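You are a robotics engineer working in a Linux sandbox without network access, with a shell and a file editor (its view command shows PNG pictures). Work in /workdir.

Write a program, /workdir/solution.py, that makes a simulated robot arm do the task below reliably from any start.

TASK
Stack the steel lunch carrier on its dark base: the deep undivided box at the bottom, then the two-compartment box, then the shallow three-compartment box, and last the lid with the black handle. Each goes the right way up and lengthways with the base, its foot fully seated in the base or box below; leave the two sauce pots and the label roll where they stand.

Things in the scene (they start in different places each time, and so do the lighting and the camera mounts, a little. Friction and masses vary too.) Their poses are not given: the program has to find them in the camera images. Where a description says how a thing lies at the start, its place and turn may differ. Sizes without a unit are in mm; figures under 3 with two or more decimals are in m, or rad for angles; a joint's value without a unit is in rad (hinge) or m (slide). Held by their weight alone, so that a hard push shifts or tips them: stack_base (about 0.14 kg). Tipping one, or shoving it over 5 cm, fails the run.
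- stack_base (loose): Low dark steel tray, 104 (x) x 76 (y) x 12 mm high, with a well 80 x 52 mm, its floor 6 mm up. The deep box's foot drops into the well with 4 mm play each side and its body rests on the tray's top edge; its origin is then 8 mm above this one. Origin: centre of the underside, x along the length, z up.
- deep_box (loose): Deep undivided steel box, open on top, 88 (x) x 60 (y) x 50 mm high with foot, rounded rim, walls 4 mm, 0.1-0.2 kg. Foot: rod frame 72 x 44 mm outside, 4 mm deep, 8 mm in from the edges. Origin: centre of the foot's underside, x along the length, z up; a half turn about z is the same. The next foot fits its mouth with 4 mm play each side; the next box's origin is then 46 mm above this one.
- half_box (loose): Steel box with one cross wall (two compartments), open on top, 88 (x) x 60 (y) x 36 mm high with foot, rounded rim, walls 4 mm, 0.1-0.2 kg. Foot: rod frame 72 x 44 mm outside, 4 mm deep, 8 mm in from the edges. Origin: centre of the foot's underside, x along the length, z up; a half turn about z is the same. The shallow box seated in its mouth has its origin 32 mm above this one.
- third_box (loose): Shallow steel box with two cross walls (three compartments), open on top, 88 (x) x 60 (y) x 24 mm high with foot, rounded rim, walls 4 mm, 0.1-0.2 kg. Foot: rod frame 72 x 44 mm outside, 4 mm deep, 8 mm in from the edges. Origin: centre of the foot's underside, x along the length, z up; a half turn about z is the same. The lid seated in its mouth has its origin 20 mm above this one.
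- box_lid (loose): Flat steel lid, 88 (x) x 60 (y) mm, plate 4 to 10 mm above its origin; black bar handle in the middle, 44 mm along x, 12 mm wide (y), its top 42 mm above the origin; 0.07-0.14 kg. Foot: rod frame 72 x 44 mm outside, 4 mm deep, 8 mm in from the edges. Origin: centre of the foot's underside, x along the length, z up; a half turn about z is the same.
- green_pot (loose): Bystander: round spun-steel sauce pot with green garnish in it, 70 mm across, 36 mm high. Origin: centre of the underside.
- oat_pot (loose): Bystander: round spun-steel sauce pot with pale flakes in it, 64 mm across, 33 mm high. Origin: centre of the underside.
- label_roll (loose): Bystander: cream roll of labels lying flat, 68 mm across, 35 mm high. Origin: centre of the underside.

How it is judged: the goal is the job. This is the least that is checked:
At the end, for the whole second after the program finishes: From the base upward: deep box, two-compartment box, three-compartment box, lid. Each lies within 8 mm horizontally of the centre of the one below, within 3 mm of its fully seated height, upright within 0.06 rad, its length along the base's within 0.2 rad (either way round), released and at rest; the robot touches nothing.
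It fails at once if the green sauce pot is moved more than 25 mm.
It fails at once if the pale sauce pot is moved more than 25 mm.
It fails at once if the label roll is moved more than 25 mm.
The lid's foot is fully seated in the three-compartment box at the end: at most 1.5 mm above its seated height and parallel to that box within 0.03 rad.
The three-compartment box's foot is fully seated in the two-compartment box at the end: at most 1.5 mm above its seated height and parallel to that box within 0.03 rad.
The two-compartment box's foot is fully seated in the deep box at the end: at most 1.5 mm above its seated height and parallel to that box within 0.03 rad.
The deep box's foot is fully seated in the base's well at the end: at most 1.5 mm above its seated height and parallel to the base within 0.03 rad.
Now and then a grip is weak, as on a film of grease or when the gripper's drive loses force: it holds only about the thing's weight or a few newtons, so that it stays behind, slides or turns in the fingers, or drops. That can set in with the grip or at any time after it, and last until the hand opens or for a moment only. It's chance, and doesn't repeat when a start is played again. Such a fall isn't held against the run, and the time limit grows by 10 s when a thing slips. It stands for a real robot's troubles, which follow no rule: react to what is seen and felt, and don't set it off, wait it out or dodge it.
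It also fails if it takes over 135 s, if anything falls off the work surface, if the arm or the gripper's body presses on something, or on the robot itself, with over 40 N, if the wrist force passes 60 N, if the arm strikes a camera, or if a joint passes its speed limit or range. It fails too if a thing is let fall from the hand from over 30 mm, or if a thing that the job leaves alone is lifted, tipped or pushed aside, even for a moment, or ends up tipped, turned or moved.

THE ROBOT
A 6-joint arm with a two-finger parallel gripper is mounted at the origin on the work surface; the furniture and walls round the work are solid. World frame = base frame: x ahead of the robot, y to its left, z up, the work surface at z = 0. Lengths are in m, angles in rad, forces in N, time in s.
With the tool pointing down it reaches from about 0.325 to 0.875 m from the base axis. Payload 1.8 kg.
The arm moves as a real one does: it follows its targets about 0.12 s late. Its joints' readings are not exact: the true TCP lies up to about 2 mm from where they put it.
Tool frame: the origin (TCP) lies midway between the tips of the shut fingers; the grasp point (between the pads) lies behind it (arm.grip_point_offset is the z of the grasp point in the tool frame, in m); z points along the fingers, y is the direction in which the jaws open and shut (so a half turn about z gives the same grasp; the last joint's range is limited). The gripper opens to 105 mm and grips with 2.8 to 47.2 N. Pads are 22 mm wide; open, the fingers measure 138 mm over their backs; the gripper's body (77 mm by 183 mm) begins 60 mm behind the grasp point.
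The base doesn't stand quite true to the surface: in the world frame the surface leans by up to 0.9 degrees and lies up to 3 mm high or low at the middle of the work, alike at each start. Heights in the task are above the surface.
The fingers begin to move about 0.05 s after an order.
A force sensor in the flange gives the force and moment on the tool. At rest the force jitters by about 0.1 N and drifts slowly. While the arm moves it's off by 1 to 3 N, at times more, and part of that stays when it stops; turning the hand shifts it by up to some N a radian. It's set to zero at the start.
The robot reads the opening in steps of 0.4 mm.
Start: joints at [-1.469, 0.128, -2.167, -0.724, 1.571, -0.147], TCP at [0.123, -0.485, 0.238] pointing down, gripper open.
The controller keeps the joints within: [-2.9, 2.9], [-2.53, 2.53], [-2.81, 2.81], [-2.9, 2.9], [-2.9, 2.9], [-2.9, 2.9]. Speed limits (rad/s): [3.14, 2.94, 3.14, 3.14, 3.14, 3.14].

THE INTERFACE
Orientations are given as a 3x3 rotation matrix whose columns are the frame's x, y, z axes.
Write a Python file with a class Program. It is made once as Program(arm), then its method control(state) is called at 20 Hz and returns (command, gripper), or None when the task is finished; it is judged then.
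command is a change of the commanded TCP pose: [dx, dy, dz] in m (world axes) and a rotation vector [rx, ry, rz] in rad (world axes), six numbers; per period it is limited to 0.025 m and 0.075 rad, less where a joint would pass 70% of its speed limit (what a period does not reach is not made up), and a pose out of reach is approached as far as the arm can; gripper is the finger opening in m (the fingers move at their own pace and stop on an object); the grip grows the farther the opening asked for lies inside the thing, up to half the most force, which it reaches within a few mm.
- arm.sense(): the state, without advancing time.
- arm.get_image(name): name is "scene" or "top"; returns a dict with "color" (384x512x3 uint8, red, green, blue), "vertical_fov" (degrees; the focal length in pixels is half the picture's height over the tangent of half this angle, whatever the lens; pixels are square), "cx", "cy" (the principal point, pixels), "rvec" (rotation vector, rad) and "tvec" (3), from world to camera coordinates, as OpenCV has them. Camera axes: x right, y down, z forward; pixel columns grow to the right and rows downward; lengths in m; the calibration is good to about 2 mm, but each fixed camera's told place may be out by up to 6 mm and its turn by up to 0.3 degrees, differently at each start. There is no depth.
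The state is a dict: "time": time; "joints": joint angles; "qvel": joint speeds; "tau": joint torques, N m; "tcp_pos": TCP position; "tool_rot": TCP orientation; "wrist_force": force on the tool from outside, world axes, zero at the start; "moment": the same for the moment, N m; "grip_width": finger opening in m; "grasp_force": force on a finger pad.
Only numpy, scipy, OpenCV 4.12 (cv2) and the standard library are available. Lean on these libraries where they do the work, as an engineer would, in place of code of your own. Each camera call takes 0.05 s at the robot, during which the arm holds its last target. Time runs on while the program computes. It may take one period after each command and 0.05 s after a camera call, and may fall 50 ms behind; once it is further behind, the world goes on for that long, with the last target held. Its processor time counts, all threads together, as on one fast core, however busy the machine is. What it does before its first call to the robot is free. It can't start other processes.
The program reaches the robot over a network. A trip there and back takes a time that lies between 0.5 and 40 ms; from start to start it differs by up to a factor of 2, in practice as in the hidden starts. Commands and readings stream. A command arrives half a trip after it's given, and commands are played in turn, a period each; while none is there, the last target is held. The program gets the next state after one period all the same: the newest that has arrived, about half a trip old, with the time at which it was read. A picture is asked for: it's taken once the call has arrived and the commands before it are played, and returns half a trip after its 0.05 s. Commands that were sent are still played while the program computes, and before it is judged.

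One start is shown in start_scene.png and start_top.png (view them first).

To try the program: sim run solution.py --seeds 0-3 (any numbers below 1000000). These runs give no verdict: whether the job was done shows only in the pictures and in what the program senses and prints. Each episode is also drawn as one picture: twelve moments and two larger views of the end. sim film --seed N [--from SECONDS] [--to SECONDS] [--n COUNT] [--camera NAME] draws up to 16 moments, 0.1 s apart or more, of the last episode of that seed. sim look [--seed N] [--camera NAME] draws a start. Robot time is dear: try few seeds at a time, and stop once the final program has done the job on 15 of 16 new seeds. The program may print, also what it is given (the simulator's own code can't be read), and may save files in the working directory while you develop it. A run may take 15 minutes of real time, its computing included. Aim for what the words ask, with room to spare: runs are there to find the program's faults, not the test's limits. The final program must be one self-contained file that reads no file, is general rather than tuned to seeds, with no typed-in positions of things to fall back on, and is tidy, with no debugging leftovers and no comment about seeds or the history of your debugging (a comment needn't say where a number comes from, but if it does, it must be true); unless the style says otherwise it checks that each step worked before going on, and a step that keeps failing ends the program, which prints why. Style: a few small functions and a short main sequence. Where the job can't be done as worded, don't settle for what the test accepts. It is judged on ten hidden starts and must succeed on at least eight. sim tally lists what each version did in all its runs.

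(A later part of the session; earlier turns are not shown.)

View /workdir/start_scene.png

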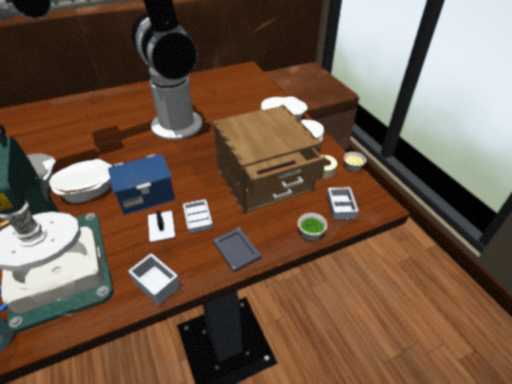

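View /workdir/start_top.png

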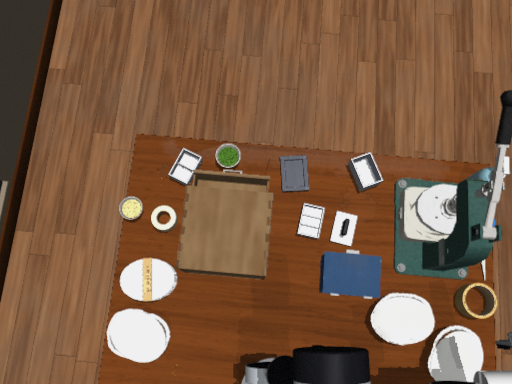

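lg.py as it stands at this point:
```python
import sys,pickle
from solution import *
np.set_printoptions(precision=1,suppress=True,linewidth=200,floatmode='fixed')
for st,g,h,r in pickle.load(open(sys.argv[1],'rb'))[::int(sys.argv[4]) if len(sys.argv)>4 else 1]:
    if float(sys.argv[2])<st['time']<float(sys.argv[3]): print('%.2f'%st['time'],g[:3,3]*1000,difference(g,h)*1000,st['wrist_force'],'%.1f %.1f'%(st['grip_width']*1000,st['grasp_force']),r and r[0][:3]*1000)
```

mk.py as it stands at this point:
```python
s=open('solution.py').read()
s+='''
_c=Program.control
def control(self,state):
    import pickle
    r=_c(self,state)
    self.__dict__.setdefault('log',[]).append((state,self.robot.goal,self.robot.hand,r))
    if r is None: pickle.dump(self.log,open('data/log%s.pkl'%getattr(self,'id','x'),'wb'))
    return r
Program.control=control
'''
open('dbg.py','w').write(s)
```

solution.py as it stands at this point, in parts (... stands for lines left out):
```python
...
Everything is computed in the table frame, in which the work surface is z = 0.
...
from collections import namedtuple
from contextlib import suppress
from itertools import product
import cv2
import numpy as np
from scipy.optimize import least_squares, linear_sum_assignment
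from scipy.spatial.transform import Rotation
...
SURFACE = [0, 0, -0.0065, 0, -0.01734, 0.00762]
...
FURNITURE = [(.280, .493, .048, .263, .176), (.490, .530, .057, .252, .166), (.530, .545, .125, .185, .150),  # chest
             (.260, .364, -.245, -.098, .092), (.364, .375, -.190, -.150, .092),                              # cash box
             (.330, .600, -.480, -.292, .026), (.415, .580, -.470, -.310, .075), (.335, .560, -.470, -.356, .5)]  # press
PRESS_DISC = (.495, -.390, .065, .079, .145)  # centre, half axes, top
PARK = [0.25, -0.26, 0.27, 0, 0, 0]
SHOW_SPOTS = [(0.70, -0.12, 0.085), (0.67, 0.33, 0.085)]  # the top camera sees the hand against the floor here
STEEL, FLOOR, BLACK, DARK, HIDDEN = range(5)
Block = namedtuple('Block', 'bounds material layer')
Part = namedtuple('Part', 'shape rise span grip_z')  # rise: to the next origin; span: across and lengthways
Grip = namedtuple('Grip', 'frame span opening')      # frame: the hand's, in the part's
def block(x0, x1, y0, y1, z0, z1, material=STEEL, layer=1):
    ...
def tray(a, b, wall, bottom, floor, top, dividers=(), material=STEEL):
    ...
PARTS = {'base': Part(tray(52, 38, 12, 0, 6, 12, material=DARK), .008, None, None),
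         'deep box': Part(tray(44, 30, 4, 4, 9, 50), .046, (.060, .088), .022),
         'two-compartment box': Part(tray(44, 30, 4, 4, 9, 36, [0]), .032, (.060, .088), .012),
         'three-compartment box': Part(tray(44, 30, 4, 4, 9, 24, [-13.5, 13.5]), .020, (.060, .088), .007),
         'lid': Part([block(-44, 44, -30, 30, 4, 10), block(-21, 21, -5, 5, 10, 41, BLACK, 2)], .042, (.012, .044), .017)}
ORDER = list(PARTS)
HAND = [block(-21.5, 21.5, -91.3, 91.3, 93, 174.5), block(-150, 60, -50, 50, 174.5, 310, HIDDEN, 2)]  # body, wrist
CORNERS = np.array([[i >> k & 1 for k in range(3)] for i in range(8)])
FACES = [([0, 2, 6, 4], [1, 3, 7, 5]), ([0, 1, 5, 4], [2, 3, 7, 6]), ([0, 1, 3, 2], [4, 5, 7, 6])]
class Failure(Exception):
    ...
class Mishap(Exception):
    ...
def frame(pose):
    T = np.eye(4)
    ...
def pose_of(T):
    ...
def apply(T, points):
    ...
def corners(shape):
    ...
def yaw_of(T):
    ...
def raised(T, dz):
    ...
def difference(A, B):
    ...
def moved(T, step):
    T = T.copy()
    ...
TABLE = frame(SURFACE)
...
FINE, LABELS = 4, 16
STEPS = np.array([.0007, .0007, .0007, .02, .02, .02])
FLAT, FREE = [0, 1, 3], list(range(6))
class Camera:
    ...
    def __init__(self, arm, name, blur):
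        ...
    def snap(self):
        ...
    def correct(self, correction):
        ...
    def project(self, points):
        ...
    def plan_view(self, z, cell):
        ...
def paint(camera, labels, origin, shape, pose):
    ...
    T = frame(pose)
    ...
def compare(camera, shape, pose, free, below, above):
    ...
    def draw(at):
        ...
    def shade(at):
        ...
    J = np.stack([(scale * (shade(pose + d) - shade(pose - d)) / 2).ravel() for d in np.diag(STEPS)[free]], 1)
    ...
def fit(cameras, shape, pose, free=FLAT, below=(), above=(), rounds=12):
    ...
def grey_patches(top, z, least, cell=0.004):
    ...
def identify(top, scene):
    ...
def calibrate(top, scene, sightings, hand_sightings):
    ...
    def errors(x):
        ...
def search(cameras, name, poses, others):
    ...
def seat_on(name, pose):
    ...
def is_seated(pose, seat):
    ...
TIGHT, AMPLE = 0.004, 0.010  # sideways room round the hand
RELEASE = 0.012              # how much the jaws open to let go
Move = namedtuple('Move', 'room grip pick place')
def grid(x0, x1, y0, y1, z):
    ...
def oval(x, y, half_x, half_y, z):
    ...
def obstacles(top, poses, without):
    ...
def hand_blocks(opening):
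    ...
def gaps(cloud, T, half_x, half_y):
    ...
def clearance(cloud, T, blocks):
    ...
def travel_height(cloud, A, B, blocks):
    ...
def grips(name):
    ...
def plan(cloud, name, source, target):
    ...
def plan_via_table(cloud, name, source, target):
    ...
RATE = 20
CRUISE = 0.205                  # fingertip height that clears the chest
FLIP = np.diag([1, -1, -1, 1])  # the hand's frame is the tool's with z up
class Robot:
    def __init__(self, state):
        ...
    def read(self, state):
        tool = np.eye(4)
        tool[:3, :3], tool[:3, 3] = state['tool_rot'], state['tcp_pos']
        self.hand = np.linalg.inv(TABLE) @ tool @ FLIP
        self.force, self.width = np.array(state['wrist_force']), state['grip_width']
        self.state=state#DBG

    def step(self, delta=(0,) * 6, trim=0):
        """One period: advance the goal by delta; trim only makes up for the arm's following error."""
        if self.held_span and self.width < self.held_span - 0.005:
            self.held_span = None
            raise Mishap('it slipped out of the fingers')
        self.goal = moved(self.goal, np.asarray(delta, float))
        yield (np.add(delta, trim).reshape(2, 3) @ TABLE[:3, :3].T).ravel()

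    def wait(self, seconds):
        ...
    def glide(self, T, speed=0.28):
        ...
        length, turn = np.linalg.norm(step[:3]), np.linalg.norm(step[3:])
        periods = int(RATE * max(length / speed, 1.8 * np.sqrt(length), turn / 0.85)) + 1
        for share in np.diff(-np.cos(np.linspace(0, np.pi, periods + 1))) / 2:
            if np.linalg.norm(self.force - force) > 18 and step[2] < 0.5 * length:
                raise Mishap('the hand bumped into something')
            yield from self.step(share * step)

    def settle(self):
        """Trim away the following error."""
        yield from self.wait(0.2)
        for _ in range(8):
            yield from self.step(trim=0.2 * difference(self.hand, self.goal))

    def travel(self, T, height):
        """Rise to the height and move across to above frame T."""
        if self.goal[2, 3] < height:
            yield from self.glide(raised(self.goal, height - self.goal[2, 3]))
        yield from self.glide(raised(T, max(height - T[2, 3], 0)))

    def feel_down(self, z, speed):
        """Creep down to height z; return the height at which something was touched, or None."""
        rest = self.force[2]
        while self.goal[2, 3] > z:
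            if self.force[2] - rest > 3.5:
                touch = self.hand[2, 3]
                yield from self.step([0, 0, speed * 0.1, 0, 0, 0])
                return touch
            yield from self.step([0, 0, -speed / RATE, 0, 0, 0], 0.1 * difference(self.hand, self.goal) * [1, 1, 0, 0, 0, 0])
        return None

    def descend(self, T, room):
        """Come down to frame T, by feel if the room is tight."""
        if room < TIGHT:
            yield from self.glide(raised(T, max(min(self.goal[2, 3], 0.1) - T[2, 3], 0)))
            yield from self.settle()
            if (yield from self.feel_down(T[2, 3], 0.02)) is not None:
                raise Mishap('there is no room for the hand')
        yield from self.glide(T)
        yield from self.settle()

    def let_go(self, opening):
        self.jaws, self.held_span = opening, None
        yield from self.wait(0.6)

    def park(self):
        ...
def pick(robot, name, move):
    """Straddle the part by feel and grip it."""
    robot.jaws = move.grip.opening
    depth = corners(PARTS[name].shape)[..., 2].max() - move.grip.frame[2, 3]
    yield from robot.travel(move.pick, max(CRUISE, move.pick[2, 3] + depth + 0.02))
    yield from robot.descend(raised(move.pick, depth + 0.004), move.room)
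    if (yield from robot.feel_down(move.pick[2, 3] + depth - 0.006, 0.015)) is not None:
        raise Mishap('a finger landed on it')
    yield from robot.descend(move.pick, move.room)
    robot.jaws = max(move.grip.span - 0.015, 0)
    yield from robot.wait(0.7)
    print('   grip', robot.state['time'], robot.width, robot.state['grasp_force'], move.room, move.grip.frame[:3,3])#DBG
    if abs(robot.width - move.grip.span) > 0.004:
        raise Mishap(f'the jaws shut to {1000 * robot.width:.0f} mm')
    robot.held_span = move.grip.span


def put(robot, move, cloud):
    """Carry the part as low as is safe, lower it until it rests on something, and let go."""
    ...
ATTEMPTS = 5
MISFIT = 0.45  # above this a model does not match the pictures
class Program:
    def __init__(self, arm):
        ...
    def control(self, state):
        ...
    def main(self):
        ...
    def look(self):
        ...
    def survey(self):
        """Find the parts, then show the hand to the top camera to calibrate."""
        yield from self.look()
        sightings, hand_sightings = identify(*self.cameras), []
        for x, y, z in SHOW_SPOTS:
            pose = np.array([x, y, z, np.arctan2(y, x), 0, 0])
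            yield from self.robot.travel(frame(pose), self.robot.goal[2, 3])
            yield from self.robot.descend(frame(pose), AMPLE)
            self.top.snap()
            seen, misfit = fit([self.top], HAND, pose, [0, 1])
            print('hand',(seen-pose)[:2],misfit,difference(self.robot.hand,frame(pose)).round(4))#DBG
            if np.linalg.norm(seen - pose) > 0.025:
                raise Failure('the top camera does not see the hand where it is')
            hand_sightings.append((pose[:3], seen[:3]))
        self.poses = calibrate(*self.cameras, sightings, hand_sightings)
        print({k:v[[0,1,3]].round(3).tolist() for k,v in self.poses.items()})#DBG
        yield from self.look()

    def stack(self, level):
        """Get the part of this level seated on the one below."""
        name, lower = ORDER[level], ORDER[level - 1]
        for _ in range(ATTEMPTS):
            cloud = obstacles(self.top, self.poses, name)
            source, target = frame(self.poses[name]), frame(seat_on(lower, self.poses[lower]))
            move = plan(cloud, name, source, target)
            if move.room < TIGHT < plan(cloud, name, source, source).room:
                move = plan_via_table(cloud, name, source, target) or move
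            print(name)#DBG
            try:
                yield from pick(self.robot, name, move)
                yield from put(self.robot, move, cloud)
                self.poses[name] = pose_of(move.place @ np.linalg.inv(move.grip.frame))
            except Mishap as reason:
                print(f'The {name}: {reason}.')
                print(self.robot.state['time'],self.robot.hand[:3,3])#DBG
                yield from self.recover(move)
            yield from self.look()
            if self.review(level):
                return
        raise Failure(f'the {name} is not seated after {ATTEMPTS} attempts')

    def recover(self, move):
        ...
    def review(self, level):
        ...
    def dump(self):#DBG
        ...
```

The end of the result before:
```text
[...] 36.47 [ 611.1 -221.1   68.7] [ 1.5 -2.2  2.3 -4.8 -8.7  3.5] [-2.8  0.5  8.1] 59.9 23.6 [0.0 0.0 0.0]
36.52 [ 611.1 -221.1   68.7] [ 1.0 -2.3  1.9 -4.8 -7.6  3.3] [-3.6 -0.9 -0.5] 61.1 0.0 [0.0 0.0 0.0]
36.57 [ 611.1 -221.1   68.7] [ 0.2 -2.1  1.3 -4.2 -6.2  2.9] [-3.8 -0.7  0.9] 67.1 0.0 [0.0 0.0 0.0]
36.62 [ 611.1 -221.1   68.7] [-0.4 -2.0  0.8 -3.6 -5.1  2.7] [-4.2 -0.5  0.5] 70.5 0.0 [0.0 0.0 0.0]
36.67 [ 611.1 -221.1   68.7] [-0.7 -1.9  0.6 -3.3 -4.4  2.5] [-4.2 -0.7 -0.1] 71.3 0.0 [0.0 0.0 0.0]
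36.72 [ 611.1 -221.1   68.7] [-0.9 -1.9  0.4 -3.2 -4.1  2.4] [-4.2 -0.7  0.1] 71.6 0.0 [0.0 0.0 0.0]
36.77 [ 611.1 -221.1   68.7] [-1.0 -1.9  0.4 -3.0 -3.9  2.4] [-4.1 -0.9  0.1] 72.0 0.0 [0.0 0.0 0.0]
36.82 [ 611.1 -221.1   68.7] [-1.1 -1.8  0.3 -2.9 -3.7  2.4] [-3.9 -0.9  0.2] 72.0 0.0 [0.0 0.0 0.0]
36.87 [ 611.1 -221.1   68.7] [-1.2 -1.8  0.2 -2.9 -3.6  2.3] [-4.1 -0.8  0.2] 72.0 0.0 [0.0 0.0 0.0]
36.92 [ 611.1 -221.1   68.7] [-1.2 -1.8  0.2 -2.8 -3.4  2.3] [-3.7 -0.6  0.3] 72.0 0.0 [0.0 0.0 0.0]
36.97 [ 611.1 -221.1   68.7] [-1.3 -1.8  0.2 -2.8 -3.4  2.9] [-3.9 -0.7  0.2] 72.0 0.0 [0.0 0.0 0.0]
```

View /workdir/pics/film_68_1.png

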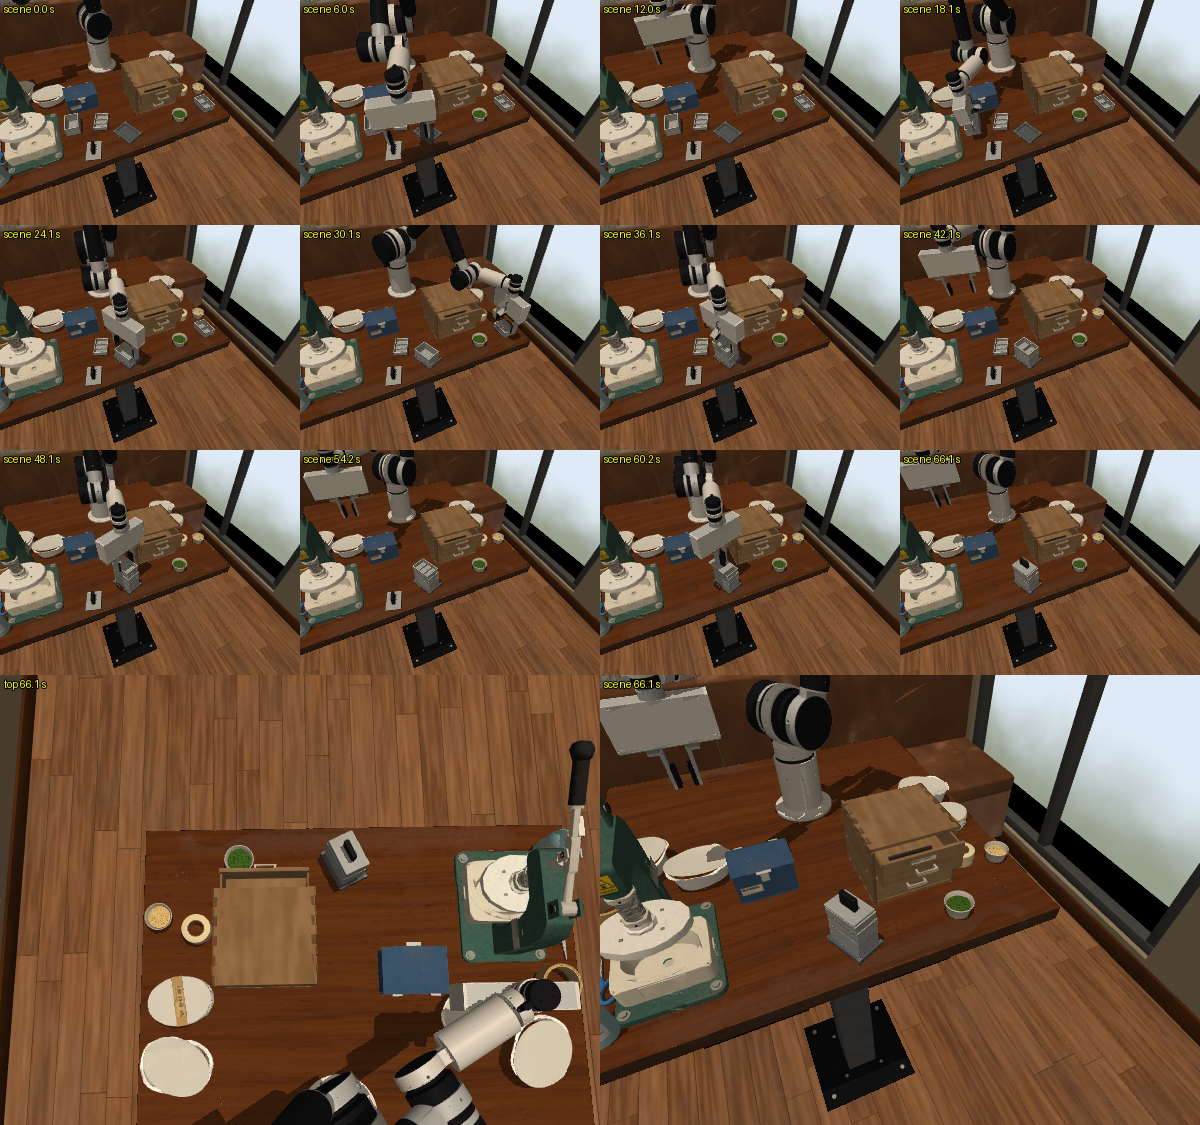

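```bash
cd /workdir; python3 lg.py data/log609*.pkl 29.4 33.4 2; echo; python3 lg.py data/log609*.pkl 55 63.2 3; python3 - <<'E'
import pickle,numpy as np
np.set_printoptions(precision=1,suppress=True)
log,sh=pickle.load(open('data/exp.pkl','rb'))
for st,p,g in log[::3]:
    if 12.5<st['time']<15.5 or 21.5<st['time']<24 or 32.5<st['time']<35: print('%.2f'%st['time'],p*1000,(st['tcp_pos']-p)*1000,st['wrist_force'])
E
```

```text
29.47 [597.1 -10.6  97.0] [  4.2  -3.8  73.8   2.2 -14.2  -0.9] [-4.0 -0.2  1.2] 76.2 0.0 [  0.3   0.1 -16.9]
29.57 [597.1 -10.6  67.3] [  4.1  -3.8  70.3   2.7 -10.8  -1.0] [-4.2 -0.7  0.5] 76.2 0.0 [  0.2   0.1 -14.0]
29.67 [597.1 -10.6  47.1] [ 3.5 -3.8 55.3  3.5 -5.6 -1.2] [-4.0 -0.5 -1.2] 76.2 0.0 [ 0.1  0.1 -8.6]
29.77 [597.1 -10.6  40.0] [ 2.1 -3.7 31.4  4.5  0.5 -1.3] [-4.2  0.0 -0.3] 76.2 0.0 [ 0.0  0.0 -1.8]
29.87 [597.1 -10.6  40.0] [ 0.5 -3.5  9.9  5.3  6.2 -1.4] [-4.2 -0.6 -1.2] 76.2 0.0 [0.0 0.0 0.0]
29.97 [597.1 -10.6  40.0] [ 0.2 -3.2  2.2  5.3  6.0 -1.2] [-3.9 -0.4 -0.6] 76.2 0.0 [0.0 0.0 0.0]
30.07 [597.1 -10.6  40.0] [ 1.7 -2.6  3.3  4.2 -1.3 -0.1] [-3.6 -1.1  0.4] 76.2 0.0 [-0.3  0.5 -0.7]
30.17 [597.1 -10.6  40.0] [ 0.9 -1.7  3.1  3.3 -1.9  0.7] [-3.7 -1.1  0.0] 76.2 0.0 [-0.2  0.3 -0.6]
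30.27 [597.1 -10.6  40.0] [ 0.8 -0.4  3.4  1.6 -4.2  1.5] [-3.8 -0.7  0.1] 76.2 0.0 [-0.1  0.1 -0.7]
30.37 [597.1 -10.6  40.0] [ 0.6  0.6  2.7  0.3 -4.6  1.8] [-3.7 -0.9  0.0] 76.2 0.0 [-0.1 -0.1 -0.5]
30.47 [597.1 -10.6  38.5] [-0.4  1.1  1.6 -0.1 -0.8  1.5] [-3.6 -0.9  0.0] 76.2 0.0 [ 0.1 -0.1 -0.7]
30.57 [597.1 -10.6  37.0] [-1.2  1.1  0.6 -0.1  2.4  1.1] [-4.0 -1.2  0.3] 76.2 0.0 [ 0.1 -0.1 -0.7]
30.67 [597.1 -10.6  35.5] [-1.7  1.1  0.0  0.1  3.9  1.1] [-4.0 -0.8  0.5] 76.2 0.0 [ 0.2 -0.1 -0.7]
30.77 [597.1 -10.6  34.0] [-2.2  1.2 -0.5  0.3  5.5  1.1] [-4.3 -0.6  0.4] 76.2 0.0 [ 0.2 -0.1 -0.7]
30.87 [597.1 -10.6  32.5] [-2.7  1.2 -1.1  0.5  7.2  1.0] [-4.0 -0.8  0.6] 76.2 0.0 [ 0.3 -0.1 -0.7]
30.97 [597.1 -10.6  31.0] [-3.2  1.3 -1.7  0.8  9.1  1.0] [-4.1 -0.8  0.3] 76.2 0.0 [ 0.3 -0.1 -0.7]
31.07 [597.1 -10.6  29.5] [-3.0  1.2 -1.9  0.9  9.7  1.0] [-4.1 -0.8  0.2] 76.2 0.0 [ 0.3 -0.1 -0.7]
31.17 [597.1 -10.6  23.5] [-1.0  0.9  3.5  0.5  6.9  1.0] [-4.0 -0.7  0.2] 76.2 0.0 [ 0.1  0.0 -4.4]
31.27 [597.1 -10.6  13.7] [ 0.6  0.7 12.0  0.0  4.0  1.1] [-3.8 -0.5 -0.0] 76.2 0.0 [ 0.1  0.0 -4.4]
31.37 [597.1 -10.6  12.0] [ 2.0  0.4  8.6 -0.5  0.2  1.1] [-4.3 -0.8  0.8] 76.2 0.0 [0.0 0.0 0.0]
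31.47 [597.1 -10.6  12.0] [ 0.5  0.6 -1.4  0.4  6.3  1.0] [-4.6 -0.3  0.1] 76.2 0.0 [0.0 0.0 0.0]
31.57 [597.1 -10.6  12.0] [-0.8  0.7 -6.0  1.0 10.7  1.7] [-4.2 -0.8 -0.1] 76.2 0.0 [ 0.1 -0.1  1.2]
31.67 [597.1 -10.6  12.0] [ 0.1  0.6 -5.3  0.6  7.7  1.7] [-3.9 -0.7  0.4] 76.2 0.0 [-0.0 -0.1  1.1]
31.77 [597.1 -10.6  12.0] [ 0.4  0.5 -5.0  0.4  6.3  1.7] [-4.1 -0.4 -0.2] 76.2 0.0 [-0.1 -0.1  1.0]
31.87 [597.1 -10.6  12.0] [ 1.9  0.3 -2.2 -0.4  0.6  1.8] [-4.2 -0.5 -0.5] 76.2 0.0 [-0.4 -0.1  0.4]
31.97 [597.1 -10.6  12.0] [ 4.2  0.1  2.6 -1.7 -8.3  1.9] [-3.9 -0.7 -0.1] 76.2 0.0 [0.0 0.0 0.0]
32.07 [597.1 -10.6  12.0] [  3.4  -0.5   4.8  -2.0 -10.1   0.8] [-4.0 -0.5 -0.1] 74.6 0.0 [0.0 0.0 0.0]
32.17 [597.1 -10.6  12.0] [ 2.0 -1.2  4.8 -1.9 -8.1 -0.7] [-3.9  2.2  1.6] 59.9 7.8 [0.0 0.0 0.0]
32.27 [597.1 -10.6  12.0] [ 1.7 -1.5  4.7 -1.7 -8.3 -1.4] [-3.2  0.1  3.1] 59.9 23.6 [0.0 0.0 0.0]
32.37 [597.1 -10.6  12.0] [ 1.6 -1.6  4.7 -1.7 -8.4 -1.6] [-2.8  0.4  4.7] 59.9 23.6 [0.0 0.0 0.0]
32.47 [597.1 -10.6  12.0] [ 1.5 -1.6  4.7 -1.7 -8.4 -1.7] [-2.4  0.3  5.8] 59.9 23.6 [0.0 0.0 0.0]
32.57 [597.1 -10.6  12.0] [ 1.5 -1.6  4.7 -1.7 -8.4 -1.7] [-2.3  0.6  5.7] 59.9 23.6 [0.0 0.0 0.0]
32.67 [597.1 -10.6  13.8] [ 1.5 -1.6  2.9 -1.7 -8.4 -1.7] [-2.1  0.6  5.5] 59.9 23.6 [-0.0 -0.0  1.8]
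32.77 [597.1 -10.6  27.3] [  1.4  -1.7 -10.5  -1.8  -8.3  -1.7] [-2.9 -0.4  1.5] 59.9 23.6 [-0.1 -0.1  8.2]
32.87 [597.1 -10.6  49.0] [  0.0  -1.4 -30.0  -1.4  -5.7  -1.7] [-3.6 -0.9 -2.6] 59.9 23.6 [-0.2 -0.1 11.4]
32.97 [597.1 -10.6  70.7] [ -1.5  -1.1 -40.4  -0.5   0.7  -1.8] [-4.0 -1.0 -3.0] 59.9 23.6 [-0.2 -0.1 10.3]
33.07 [597.1 -10.6  84.2] [ -0.2  -1.1 -31.6  -1.1  -3.5  -1.8] [-3.9 -0.8 -1.5] 59.9 23.6 [-0.1 -0.0  5.3]
33.17 [597.3 -12.4  86.0] [  1.6   0.7  -9.8  -2.3 -11.7  -1.9] [-2.9 -0.3 -0.4] 59.9 23.6 [ 0.1 -1.8 -0.0]
33.27 [598.2 -26.4  86.0] [  1.4  14.2   4.8  -3.1 -17.2  -3.1] [-2.8 -0.0  0.2] 59.9 23.6 [ 0.6 -8.7 -0.1]
33.37 [599.9 -52.4  86.0] [ -2.1  36.0   5.8  -2.3 -10.5  -4.2] [-4.0 -0.0 -1.5] 59.9 23.6 [  1.0 -14.4  -0.1]

55.14 [553.9 392.8  42.7] [-1.1  0.2  1.2 -0.8  0.2  0.9] [-5.8 -3.3 -0.0] 27.9 0.0 [ 0.1 -0.0 -0.7]
55.29 [553.9 392.8  40.5] [-0.9  0.3  3.7 -0.2 -0.8  0.8] [-5.8 -3.5 -0.3] 27.9 0.0 [ 0.1 -0.0 -0.7]
55.44 [553.9 392.8  38.2] [-0.3  0.7  5.7  1.3 -3.5  0.8] [-5.5 -3.2  0.3] 27.9 0.0 [ 0.0 -0.1 -0.7]
55.59 [553.9 392.8  36.0] [-1.3  0.1  3.3 -0.8  0.1  0.8] [-5.5 -3.5 -0.2] 27.9 0.0 [ 0.1 -0.0 -0.7]
55.74 [553.9 392.8  32.8] [-2.0 -0.3  2.6 -2.2  2.6  0.8] [-5.6 -3.1  0.4] 27.9 0.0 [ 0.0  0.0 -1.7]
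55.89 [553.9 392.8  18.7] [-1.1  0.2 14.4 -1.3  0.9  0.8] [-5.7 -2.7  0.4] 27.9 0.0 [ 0.1  0.0 -4.4]
56.04 [553.9 392.8  17.0] [ 0.1  0.9  6.5  0.3 -1.8  0.8] [-5.3 -3.2  0.7] 27.9 0.0 [0.0 0.0 0.0]
56.19 [553.9 392.8  17.0] [-1.8 -0.1 -3.2 -3.6  5.1  0.8] [-6.0 -3.5 -0.8] 27.9 0.0 [0.3 0.0 0.6]
56.34 [553.9 392.8  17.0] [-0.8  0.5 -2.3 -1.8  2.0  1.7] [-5.9 -3.0  0.1] 27.9 0.0 [ 0.1 -0.1  0.5]
56.49 [553.9 392.8  17.0] [-0.7  0.5 -2.2 -1.7  1.8  2.0] [-5.7 -3.3 -0.1] 27.9 0.0 [ 0.1 -0.1  0.4]
56.64 [553.9 392.8  17.0] [ 0.4  0.9  0.8  0.4 -2.1  1.6] [-5.6 -2.8 -0.2] 27.9 0.0 [0.0 0.0 0.0]
56.79 [553.9 392.8  17.0] [ 2.5  0.1  4.0  2.8 -6.3 -0.9] [-6.3 -3.0 -0.3] 12.1 5.8 [0.0 0.0 0.0]
56.94 [553.9 392.8  17.0] [ 3.0 -0.4  4.2  3.1 -6.5 -1.7] [-6.0 -3.1 -1.4] 12.1 23.6 [0.0 0.0 0.0]
57.09 [553.9 392.8  17.0] [ 2.9 -0.3  4.2  3.8 -6.1 -1.9] [-6.2 -3.1 -1.3] 12.1 23.6 [0.0 0.0 0.0]
57.24 [553.9 392.8  17.0] [ 3.0 -0.3  4.2  3.8 -6.1 -1.9] [-6.1 -3.2 -1.4] 12.1 23.6 [0.0 0.0 0.0]
57.39 [553.9 392.8  33.1] [  3.0  -0.3 -11.8   3.9  -6.2  -1.9] [-6.4 -3.3 -2.1] 12.1 23.6 [-0.2 -0.1  8.8]
57.54 [553.9 392.8  76.0] [  3.8   0.1 -44.8   5.1  -8.4  -1.9] [-5.3 -3.8 -2.6] 12.1 23.6 [-0.3 -0.1 16.5]
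57.69 [553.9 392.8 131.1] [  3.4  -0.2 -65.4   3.7  -5.8  -2.0] [-7.0 -3.0 -3.0] 12.1 23.6 [-0.3 -0.1 18.6]
57.84 [553.9 392.8 180.0] [  1.0  -1.6 -62.9   2.0  -2.9  -1.9] [-6.2 -4.3 -2.0] 12.1 23.6 [-0.3 -0.1 14.5]
57.99 [553.9 392.8 206.2] [  1.8  -1.3 -35.1   5.1  -8.5  -1.9] [-5.7 -2.3 -0.2] 12.1 23.6 [-0.1 -0.0  5.4]
58.14 [554.2 389.6 208.0] [  2.0   2.1  -1.4   7.9 -13.6   1.1] [-6.4 -3.1  0.2] 12.1 23.6 [ 0.2 -2.3 -0.0]
58.29 [555.6 373.4 208.0] [ 0.0 16.8  4.8  6.0 -8.6 14.9] [-6.7 -2.7 -1.7] 12.1 23.6 [ 0.6 -6.9 -0.0]
58.44 [558.2 344.1 208.0] [ 0.1 34.3  3.3  2.5 -3.2 30.5] [-5.1 -1.9 -0.7] 12.1 23.6 [  1.0 -11.2  -0.1]
58.59 [561.8 303.0 208.0] [-2.4 48.6  2.2  1.0  0.3 45.0] [-6.6 -2.2 -0.7] 12.1 23.6 [  1.3 -14.9  -0.1]
58.74 [566.4 251.9 208.0] [-3.2 62.0  3.4  1.7 -1.4 57.9] [-6.1 -2.4 -0.8] 12.1 23.6 [  1.6 -18.0  -0.1]
58.89 [571.5 193.3 208.0] [-4.0 72.5  3.6  1.7 -1.7 68.2] [-4.6 -1.8 -1.2] 12.1 23.6 [  1.8 -20.2  -0.1]
59.04 [577.1 129.8 208.0] [-4.5 79.6  4.0  1.9 -2.4 75.2] [-6.0 -1.3 -0.6] 12.1 23.6 [  1.9 -21.5  -0.1]
59.19 [582.9  64.3 208.0] [-4.7 83.1  4.4  1.8 -3.1 78.4] [-5.1 -1.3 -1.0] 12.1 23.6 [  1.9 -21.9  -0.1]
59.34 [588.6  -0.2 208.0] [-4.6 82.6  4.7  1.7 -3.7 77.6] [-6.1 -1.5 -0.6] 12.1 23.6 [  1.9 -21.2  -0.1]
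59.49 [594.0 -60.7 208.0] [-5.3 78.3  5.0  1.4 -4.5 72.9] [-5.5 -3.1 -1.1] 12.1 23.6 [  1.7 -19.6  -0.1]
59.64 [ 598.7 -114.6  208.0] [ -5.8  70.7   7.8  -0.9 -12.9  64.8] [-4.6 -1.6 -0.5] 12.1 23.6 [  1.5 -17.0  -0.1]
59.79 [ 602.7 -159.2  208.0] [ -4.8  59.4   8.0  -2.0 -13.1  53.5] [-6.3 -1.3 -1.1] 12.1 23.6 [  1.2 -13.7  -0.1]
59.94 [ 605.6 -192.7  208.0] [ -3.9  45.4   7.5  -2.3 -11.9  39.6] [-4.7 -1.5 -1.2] 12.1 23.6 [ 0.9 -9.8 -0.1]
60.09 [ 607.5 -213.4  208.0] [ -2.7  29.2   7.2  -2.6 -11.4  23.8] [-3.4 -2.0 -1.8] 12.1 23.6 [ 0.5 -5.4 -0.0]
60.24 [ 608.1 -220.4  208.0] [-0.3 11.5  6.4 -1.9 -9.6  7.7] [-3.2 -0.3 -1.2] 12.1 23.6 [ 0.1 -0.8 -0.0]
60.39 [ 608.1 -220.4  194.2] [ 1.3  0.8 17.9 -0.3 -6.6 -1.9] [-4.0 -0.8 -1.5] 12.1 23.6 [ 0.1  0.1 -7.4]
60.54 [ 608.1 -220.4  164.1] [ 3.6 -1.2 42.3 -1.4 -9.2 -2.3] [-3.8 -0.7  0.8] 12.1 23.6 [  0.2   0.1 -10.4]
60.69 [ 608.1 -220.4  142.6] [  5.5  -2.6  39.8  -3.5 -13.2  -2.2] [-3.7 -1.0 -1.4] 12.1 23.6 [ 0.1  0.0 -4.8]
60.84 [ 608.1 -220.4  141.0] [ 3.8 -2.2 12.5  1.0 -4.5 -2.4] [-3.7 -0.8 -1.9] 12.1 23.6 [0.0 0.0 0.0]
60.99 [ 608.1 -220.4  141.0] [ 2.9 -1.9  4.1  1.3 -3.7 -2.4] [-3.7 -0.9 -1.0] 12.1 23.6 [-0.6  0.4 -0.8]
61.14 [ 608.1 -220.4  141.0] [ 2.4 -1.7  3.7  0.3 -5.8 -2.4] [-3.7 -1.0 -0.8] 12.1 23.6 [-0.5  0.3 -0.7]
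61.29 [ 608.1 -220.4  141.0] [ 0.5 -0.7  1.8  1.3 -3.8 -2.4] [-3.7 -1.0 -1.1] 12.1 23.6 [-0.1  0.1 -0.4]
61.44 [ 608.1 -220.4  139.8] [-0.7 -0.5  2.0  0.2 -2.0 -2.5] [-3.9 -0.9 -1.1] 12.1 23.6 [ 0.1  0.1 -0.6]
61.59 [ 608.1 -220.4  138.0] [-0.7 -1.0  3.6 -1.9 -2.3 -2.4] [-4.0 -0.6 -1.1] 12.1 23.6 [ 0.1  0.1 -0.6]
61.74 [ 608.1 -220.4  136.2] [-0.7  0.1  2.1 -1.2  0.3 -0.7] [-3.8 -1.0 -1.4] 12.1 23.6 [ 0.1 -0.0 -0.6]
61.89 [ 608.1 -220.4  134.4] [-0.3  1.6  1.3 -0.5  1.5  1.7] [-3.6 -0.4 -0.9] 12.1 23.6 [ 0.0 -0.2 -0.6]
62.04 [ 608.1 -220.4  132.6] [ 0.0  1.6  1.3 -1.3  1.8  2.3] [-4.0 -0.6 -0.9] 12.1 23.6 [ 0.0 -0.2 -0.6]
62.19 [ 608.1 -220.4  130.8] [ 0.2  1.5  1.2 -1.3  1.8  2.3] [-4.2 -0.8 -0.8] 12.1 23.6 [-0.0 -0.1 -0.6]
62.34 [ 608.1 -220.4  129.0] [ 0.3  1.4  1.2 -1.2  1.9  2.3] [-4.3 -0.8 -0.7] 12.1 23.6 [-0.0 -0.1 -0.6]
62.49 [ 608.1 -220.4  127.8] [ 0.3  1.4  0.6 -1.2  1.9  2.3] [-4.2 -0.7 -0.7] 12.1 23.6 [-0.0 -0.1 -0.3]
62.64 [ 608.1 -220.4  126.9] [ 0.5  1.3  0.1 -1.4  1.5  2.3] [-4.4 -0.7  1.2] 12.1 23.6 [-0.0 -0.1 -0.3]
62.79 [ 608.1 -220.4  126.9] [ 1.0  1.0 -0.0 -2.3 -0.2  3.3] [-5.1 -0.5  3.5] 12.1 23.6 [-0.0 -0.0  0.6]
62.94 [ 608.1 -220.4  126.9] [ 1.1  1.0 -0.4 -2.5 -0.6  4.3] [-4.1 -0.3 -0.4] 13.2 0.0 [0.0 0.0 0.0]
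63.09 [ 608.1 -220.4  126.9] [ 0.7  1.2 -0.8 -2.1  0.2  4.8] [-4.0 -0.6  0.5] 23.4 0.0 [0.0 0.0 0.0]
12.54 [ 635. -110.   14.] [ 0.2 -0.5  1.4] [-5.5 -2.5 -0.1]
12.69 [ 635.  -110.    13.3] [ 0.4 -0.7  2.4] [-5.6 -2.6 -0.2]
12.84 [ 635.  -110.    12.5] [ 0.7 -0.8  3.5] [-5.5 -2.5  0. ]
12.99 [ 635.  -110.    11.8] [ 0.7 -0.8  3.6] [-5.5 -2.9  0.2]
13.14 [ 635. -110.   11.] [-0.1 -0.6  2. ] [-5.4 -2.9  0.2]
13.29 [ 635.  -110.    10.3] [-0.4 -0.5  1.4] [-5.7 -2.9  0. ]
13.44 [ 635.  -110.     9.5] [-0.5 -0.4  1.3] [-6.  -2.5  0.2]
13.59 [ 635.  -110.     8.8] [-0.7 -0.4  1.1] [-5.6 -2.7  0.1]
13.74 [ 635. -110.    8.] [-0.9 -0.3  1. ] [-5.4 -2.8  0.2]
13.89 [ 635.  -110.     7.3] [-0.9 -0.3  0.9] [-5.6 -2.5 -0.1]
14.04 [ 635.  -110.     6.5] [ 0.  -0.6  1.6] [-5.8 -2.4  0.2]
14.19 [ 635.  -110.     5.8] [ 0.  -0.6  1.6] [-5.7 -2.8  0.3]
14.34 [ 635. -110.    5.] [ 0.  -0.6  1.6] [-5.8 -2.8  0.2]
14.49 [ 635.  -110.     4.3] [ 0.  -0.6  1.6] [-5.6 -2.7  0.3]
14.64 [ 635.  -110.     3.5] [ 0.  -0.6  1.6] [-5.7 -3.  -0. ]
14.79 [ 635.  -110.     2.8] [ 0.  -0.6  1.6] [-5.6 -2.8  0.1]
14.94 [ 635. -110.    2.] [ 0.  -0.6  1.6] [-5.6 -3.   0.1]
15.09 [ 635.  -110.     1.8] [ 0.1 -0.6  1.6] [-16.3  -0.4  12.1]
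15.24 [ 635.  -110.     1.8] [ 0.1 -0.6  1.6] [-16.5  -0.3  12. ]
15.39 [ 635.  -110.     1.8] [ 0.1 -0.6  1.6] [-16.7  -0.4  11.9]
21.52 [410.  -20.    6.3] [ 0.1 -0.6  1.6] [0.7 0.4 0.2]
21.68 [410.  -20.    5.5] [ 0.  -0.6  1.6] [ 0.8 -0.  -0.1]
21.82 [410.  -20.    4.8] [ 0.  -0.6  1.6] [1.2 0.1 0.2]
21.98 [410. -20.   4.] [ 0.  -0.6  1.6] [0.7 0.  0.5]
22.12 [410.  -20.    3.3] [ 0.  -0.6  1.6] [ 0.8 -0.1  0.3]
22.27 [410.  -20.    2.5] [ 0.  -0.6  1.6] [ 0.6 -0.   0.2]
22.43 [410.  -20.    1.8] [ 0.  -0.6  1.6] [1.1 0.2 0.4]
22.57 [410. -20.   1.] [ 0.  -0.6  1.6] [0.7 0.1 0.4]
22.73 [410.  -20.    0.3] [ 0.  -0.6  1.6] [ 0.8 -0.3  0. ]
22.88 [410.  -20.   -0.5] [ 0.1 -0.6  1.6] [0.8 0.4 0.3]
23.02 [410.  -20.   -1.2] [ 0.  -0.6  1.6] [ 0.7 -0.1  0.6]
23.18 [410.  -20.   -1.5] [ 0.1 -0.6  1.7] [-10.1   1.4  15.8]
23.32 [410.  -20.   -1.5] [ 0.1 -0.6  1.6] [-13.2   1.9  18.9]
23.48 [410.  -20.   -1.5] [ 0.2 -0.6  1.6] [-13.    1.8  18.9]
23.62 [410.  -20.   -1.5] [ 0.1 -0.6  1.6] [-12.9   1.8  18.8]
23.77 [410.  -20.   -1.5] [ 0.1 -0.6  1.6] [-13.   2.  19.]
32.61 [552.  395.  133.8] [ 2.3  0.  49.1] [-6.1 -3.7  1.2]
32.76 [552.  395.   88.2] [ 2.3  0.1 50.2] [-5.7 -3.2  1.5]
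32.91 [552.  395.   51.8] [ 2.  -0.1 40.4] [-5.3 -3.4 -0.5]
33.06 [552.  395.   33.3] [ 1.1 -0.6 21.6] [-5.7 -3.  -0.2]
33.21 [552. 395.  32.] [-0.4 -1.5  3. ] [-5.1 -2.7 -0.7]
33.36 [552. 395.  32.] [ 0.1 -1.2  1.4] [-5.4 -3.2  0.3]
33.51 [552. 395.  32.] [ 0.2 -1.1  1.5] [-5.7 -2.9  0.3]
33.95 [552. 395.  32.] [-1.2 -0.6 -0.7] [-5.8 -3.4  0.5]
34.10 [552. 395.  32.] [-1.2 -0.5 -0.7] [-5.8 -3.3  0.3]
34.25 [552. 395.  32.] [-1.1 -0.6 -0.7] [-6.7 -3.7  1.2]
34.40 [552. 395.  32.] [-0.5 -0.2 -0.2] [-5.4 -3.4 -1.3]
34.55 [552. 395.  32.] [-0.4 -0.2 -0. ] [-5.7 -3.4 -1. ]
34.70 [552. 395.  32.] [-0.3 -0.1  0. ] [-5.6 -3.3 -1. ]
34.85 [552. 395.  32.] [-0.3 -0.1  0.1] [-5.5 -3.3 -1.1]
```

```bash
cd /workdir; python3 - <<'E'
s=open('solution.py').read()
def rep(a,b):
    global s
    assert a in s,a
    s=s.replace(a,b)
rep('''    def step(self, delta=(0,) * 6, trim=0):
        """One period: advance the goal by delta; trim only makes up for the arm's following error."""''','''    def step(self, delta=(0,) * 6):
        """One period: advance the goal by delta, and check that what is held is still there."""''')
rep("np.add(delta, trim).reshape(2, 3)","np.reshape(delta, (2, 3))")
rep('''    def settle(self):
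        """Trim away the following error."""
        yield from self.wait(0.2)
        for _ in range(8):
            yield from self.step(trim=0.2 * difference(self.hand, self.goal))

''','')
rep("self.settle()","self.wait(0.4)")
rep(", 0.1 * difference(self.hand, self.goal) * [1, 1, 0, 0, 0, 0])",")")
rep('''    robot.held_span = move.grip.span
''','''    robot.held_span = move.grip.span
    off = (np.linalg.inv(move.pick) @ robot.hand)[:3, 3]
    print('   off',off.round(4))#DBG
    return move.place @ frame([off[0], 0, off[2], 0, 0, 0])
''')
rep('"""Straddle the part by feel and grip it."""','"""Straddle the part by feel and grip it; return the place frame, corrected for where the hand really stood."""')
rep('''                yield from pick(self.robot, name, move)
                yield from put(self.robot, move, cloud)
''','''                place = yield from pick(self.robot, name, move)
                yield from put(self.robot, move._replace(place=place), cloud)
''')
rep('''            pose = np.array([x, y, z, np.arctan2(y, x), 0, 0])
            yield from self.robot.travel(frame(pose), self.robot.goal[2, 3])
            yield from self.robot.descend(frame(pose), AMPLE)
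            self.top.snap()
''','''            spot = frame([x, y, z, np.arctan2(y, x), 0, 0])
            yield from self.robot.travel(spot, self.robot.goal[2, 3])
            yield from self.robot.descend(spot, AMPLE)
            yield from self.robot.wait(0.2)
            self.top.snap()
            pose = pose_of(self.robot.hand)
''')
rep(",misfit,difference(self.robot.hand,frame(pose)).round(4))",",misfit)")
rep("robot.wait(0.7)","robot.wait(0.5)")
rep("self.wait(0.6)","self.wait(0.4)")
open('solution.py','w').write(s)
E
python3 mk.py; sim run dbg.py --seeds 2-5 | grep -v hand
```

```text
seed 2: ran (75.18 s, 2.39 s of it while the program computed)
  peaks (forces smoothed over 0.04 s; joint_speed as a share of its limit): {'wrist_N': 7.73, 'joint_speed': 0.57}
  printed:
    {'base': [0.43, -0.044, -0.409], 'deep box': [0.56, -0.165, -0.482], 'two-compartment box': [0.477, -0.223, -0.562], 'three-compartment box': [0.566, 0.382, 0.057], 'lid': [0.568, -0.031, -0.254]}
    deep box
       grip 17.5083 0.087841 23.599873781204224 0.01 [0.    0.    0.022]
       off [-0.0005  0.0001  0.0005]
       touch 22.3583 None 23.59999179840088 [ 0.     -0.0007]
       see deep box [-0.4 -1.5  0.2] 0.19
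       seat [ 0.2 -1.5  0.2] [-0.01  -0.006 -0.04 ]
    two-compartment box
       grip 29.8417 0.087841 23.599167466163635 0.01 [0.    0.    0.012]
       off [-0.0004 -0.0001  0.0006]
       touch 34.8917 None 23.59911024570465 [ 0.     -0.0006]
       see two-compartment box [-2.3 -0.6 -0.2] 0.13
       seat [-1.8 -1.4 -0.2] [-0.013  0.015 -0.039]
    three-compartment box
       grip 43.5417 0.059943 6.446946307551116 0.01 [0.    0.    0.013]
       off [-0.0006 -0.0003  0.0001]
    The three-compartment box: it slipped out of the fingers.
    43.8417 [0.56717519 0.38234558 0.030848  ]
       see three-compartment box [ 0.4 -0.7  0.1] 0.15
       seat [-50.3 443.4 -86. ] [ 0.484  0.    -0.   ]
       seat [-50.3 443.3 -86. ] [ 0.484  0.    -0.   ]
    three-compartment box
       grip 53.6917 0.059943 23.597671575844288 0.01 [0.    0.    0.013]
       off [-0.0007 -0.0003  0.0001]
       touch 59.4417 0.0 23.599396906793118 [ 0.0007 -0.0012]
       see three-compartment box [-0.3 -1.5  0.1] 0.09
       seat [ 0.3 -1.5  0.1] [-0.012  0.011 -0.042]
    lid
       grip 66.4583 0.012064 23.597869277000427 0.01 [0.    0.    0.017]
       off [-0.0001 -0.0006  0.0005]
       touch 71.3583 None 23.597885370254517 [ 0.0001 -0.0008]
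       see lid [ 1.2 -1.2 -0.2] 0.13
       seat [ 1.5 -0.6 -0.2] [-0.016  0.014  0.023]
    The carrier is stacked.
seed 3: ran (65.45 s, 2.0 s of it while the program computed)
  peaks (forces smoothed over 0.04 s; joint_speed as a share of its limit): {'wrist_N': 6.75, 'joint_speed': 0.66}
  printed:
    {'base': [0.481, -0.247, 0.087], 'deep box': [0.577, -0.069, -0.556], 'two-compartment box': [0.518, 0.362, 0.218], 'three-compartment box': [0.606, -0.19, 0.572], 'lid': [0.475, -0.117, -0.397]}
    deep box
       grip 18.4083 0.087841 23.590814173221588 0.01 [0.    0.    0.022]
       off [0.0007 0.     0.0005]
       touch 23.6083 None 23.59059512615204 [-0.0001 -0.0008]
       see deep box [-1.5 -1.1  0.5] 0.06
       seat [-1.6 -1.   0.5] [-3.147 -0.023  0.02 ]
    two-compartment box
       grip 32.6917 0.087841 23.582911491394043 0.00901260516914236 [0.    0.    0.012]
       off [ 0.0005 -0.0007 -0.0001]
       touch 38.1417 5.9 23.60050655901432 [ 0.0005 -0.0008]
       see two-compartment box [-0.7 -1.   0. ] 0.18
       seat [0.8 1.  0. ] [-0.004 -0.024  0.02 ]
    three-compartment box
       grip 45.95 0.059943 23.626528455060907 0.01 [0.    0.    0.007]
       off [-0.0007  0.0002 -0.0008]
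       touch 50.6 0.4 23.619079723139293 [ 0.0005 -0.0011]
       see three-compartment box [ 0.3 -2.1 -0.5] 0.2
       seat [-0.2  2.1 -0.5] [ 3.144  0.017 -0.011]
    lid
       grip 57.05 0.012064 23.590653240680695 0.01 [-0.006  0.     0.017]
       off [ 0.     -0.0006  0.0007]
       touch 61.75 None 23.592820465564728 [ 0.0002 -0.001 ]
       see lid [ 0.6 -1.5 -1.1] 0.15
       seat [ 0.5 -1.6 -1.1] [-0.007  0.007  0.014]
    The carrier is stacked.
seed 4: stopped at 48.21 s: the arm or the gripper's body pressed on something with over 40 N (gripper body/arm wrist3 on crimp_press_c13) (48.21 s, 4.85 s of it while the program computed)
  peaks (forces smoothed over 0.04 s; joint_speed as a share of its limit): {'wrist_N': 64.86, 'joint_speed': 0.55}
  printed:
    {'base': [0.456, -0.1, -0.424], 'deep box': [0.569, -0.231, -0.407], 'two-compartment box': [0.439, -0.247, 0.046], 'three-compartment box': [0.616, -0.031, 0.054], 'lid': [0.572, 0.393, 0.11]}
    deep box
       grip 17.2167 0.087841 23.57710987329483 0.01 [0.    0.    0.022]
       off [-0.0005  0.0002  0.0003]
       touch 21.9667 None 23.577858209609985 [ 0.0001 -0.0006]
       see deep box [-1.5 -0.4  0.4] 0.08
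       seat [-1.2 -0.9  0.4] [ 0.002  0.016 -0.021]
    two-compartment box
       grip 34.3833 0.087841 23.596893591384287 0.0015852560462599162 [ 0.    -0.018  0.012]
       off [ 0.0002 -0.      0.0004]
       touch 40.3333 -0.1 23.60455969666873 [ 0.0001 -0.0002]
       see two-compartment box [2.2 6.1 4.6] 1.61
       search [ 0.47935969 -0.36111981  0.02834144  0.03996705  0.302855   -0.31704457] 0.22732999422718914
       seat [ 128.5 -229.2  -25.7] [ 0.458  0.303 -0.317]
       seat [ 124.7 -224.6  -25.7] [ 0.468  0.303 -0.317]
    two-compartment box
seed 5: ran (71.58 s, 1.96 s of it while the program computed)
  peaks (forces smoothed over 0.04 s; joint_speed as a share of its limit): {'wrist_N': 5.27, 'joint_speed': 0.65}
  printed:
    {'base': [0.529, 0.394, -0.22], 'deep box': [0.44, -0.063, -0.65], 'two-compartment box': [0.595, -0.025, -0.237], 'three-compartment box': [0.541, -0.144, 0.3], 'lid': [0.456, -0.245, -0.523]}
    deep box
       grip 16.9 0.059943 13.932033525779843 0.01 [0.    0.    0.028]
       off [ 0.0003 -0.0005  0.0007]
       touch 22.75 0.7 23.5999699216336 [-0.0006 -0.0006]
       see deep box [1.5 0.4 0.4] 0.15
       seat [1.4 0.7 0.4] [-0.006  0.023  0.033]
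    two-compartment box
       grip 31.7167 0.059943 23.56848120689392 0.01 [0.    0.    0.012]
       off [-0.0002 -0.0007  0.0003]
       touch 37.2167 2.1 23.600260159000754 [ 0.0005 -0.0001]
       see two-compartment box [ 1.9  0.5 -0.2] 0.21
       seat [ 1.7  0.9 -0.2] [-0.008  0.017  0.029]
    three-compartment box
       grip 45.65 0.059943 23.605842066463083 0.01 [0.    0.    0.007]
       off [-0.0009 -0.     -0.0008]
       touch 51.7 0.4 23.59265908555244 [0.0001 0.0003]
       see three-compartment box [ 1.5  0.8 -0.4] 0.17
       seat [ 1.3  1.1 -0.4] [-0.001  0.017  0.031]
    lid
       grip 59.7083 0.012064 23.586295545101166 0.01 [0.    0.    0.017]
       off [-0.     -0.0005  0.0006]
       touch 66.2083 None 23.58644127845764 [-0.     -0.0005]
       see lid [ 3.1 -1.1 -1.2] 0.1
       seat [ 3.3 -0.3 -1.2] [-0.007  0.011 -0.026]
    The carrier is stacked.
seed 2 drawn, picture: /workdir/pics/film_73_2.png
seed 3 drawn, picture: /workdir/pics/film_73_3.png
seed 4 drawn, picture: /workdir/pics/film_73_4.png
seed 5 drawn, picture: /workdir/pics/film_73_5.png
4 run
```

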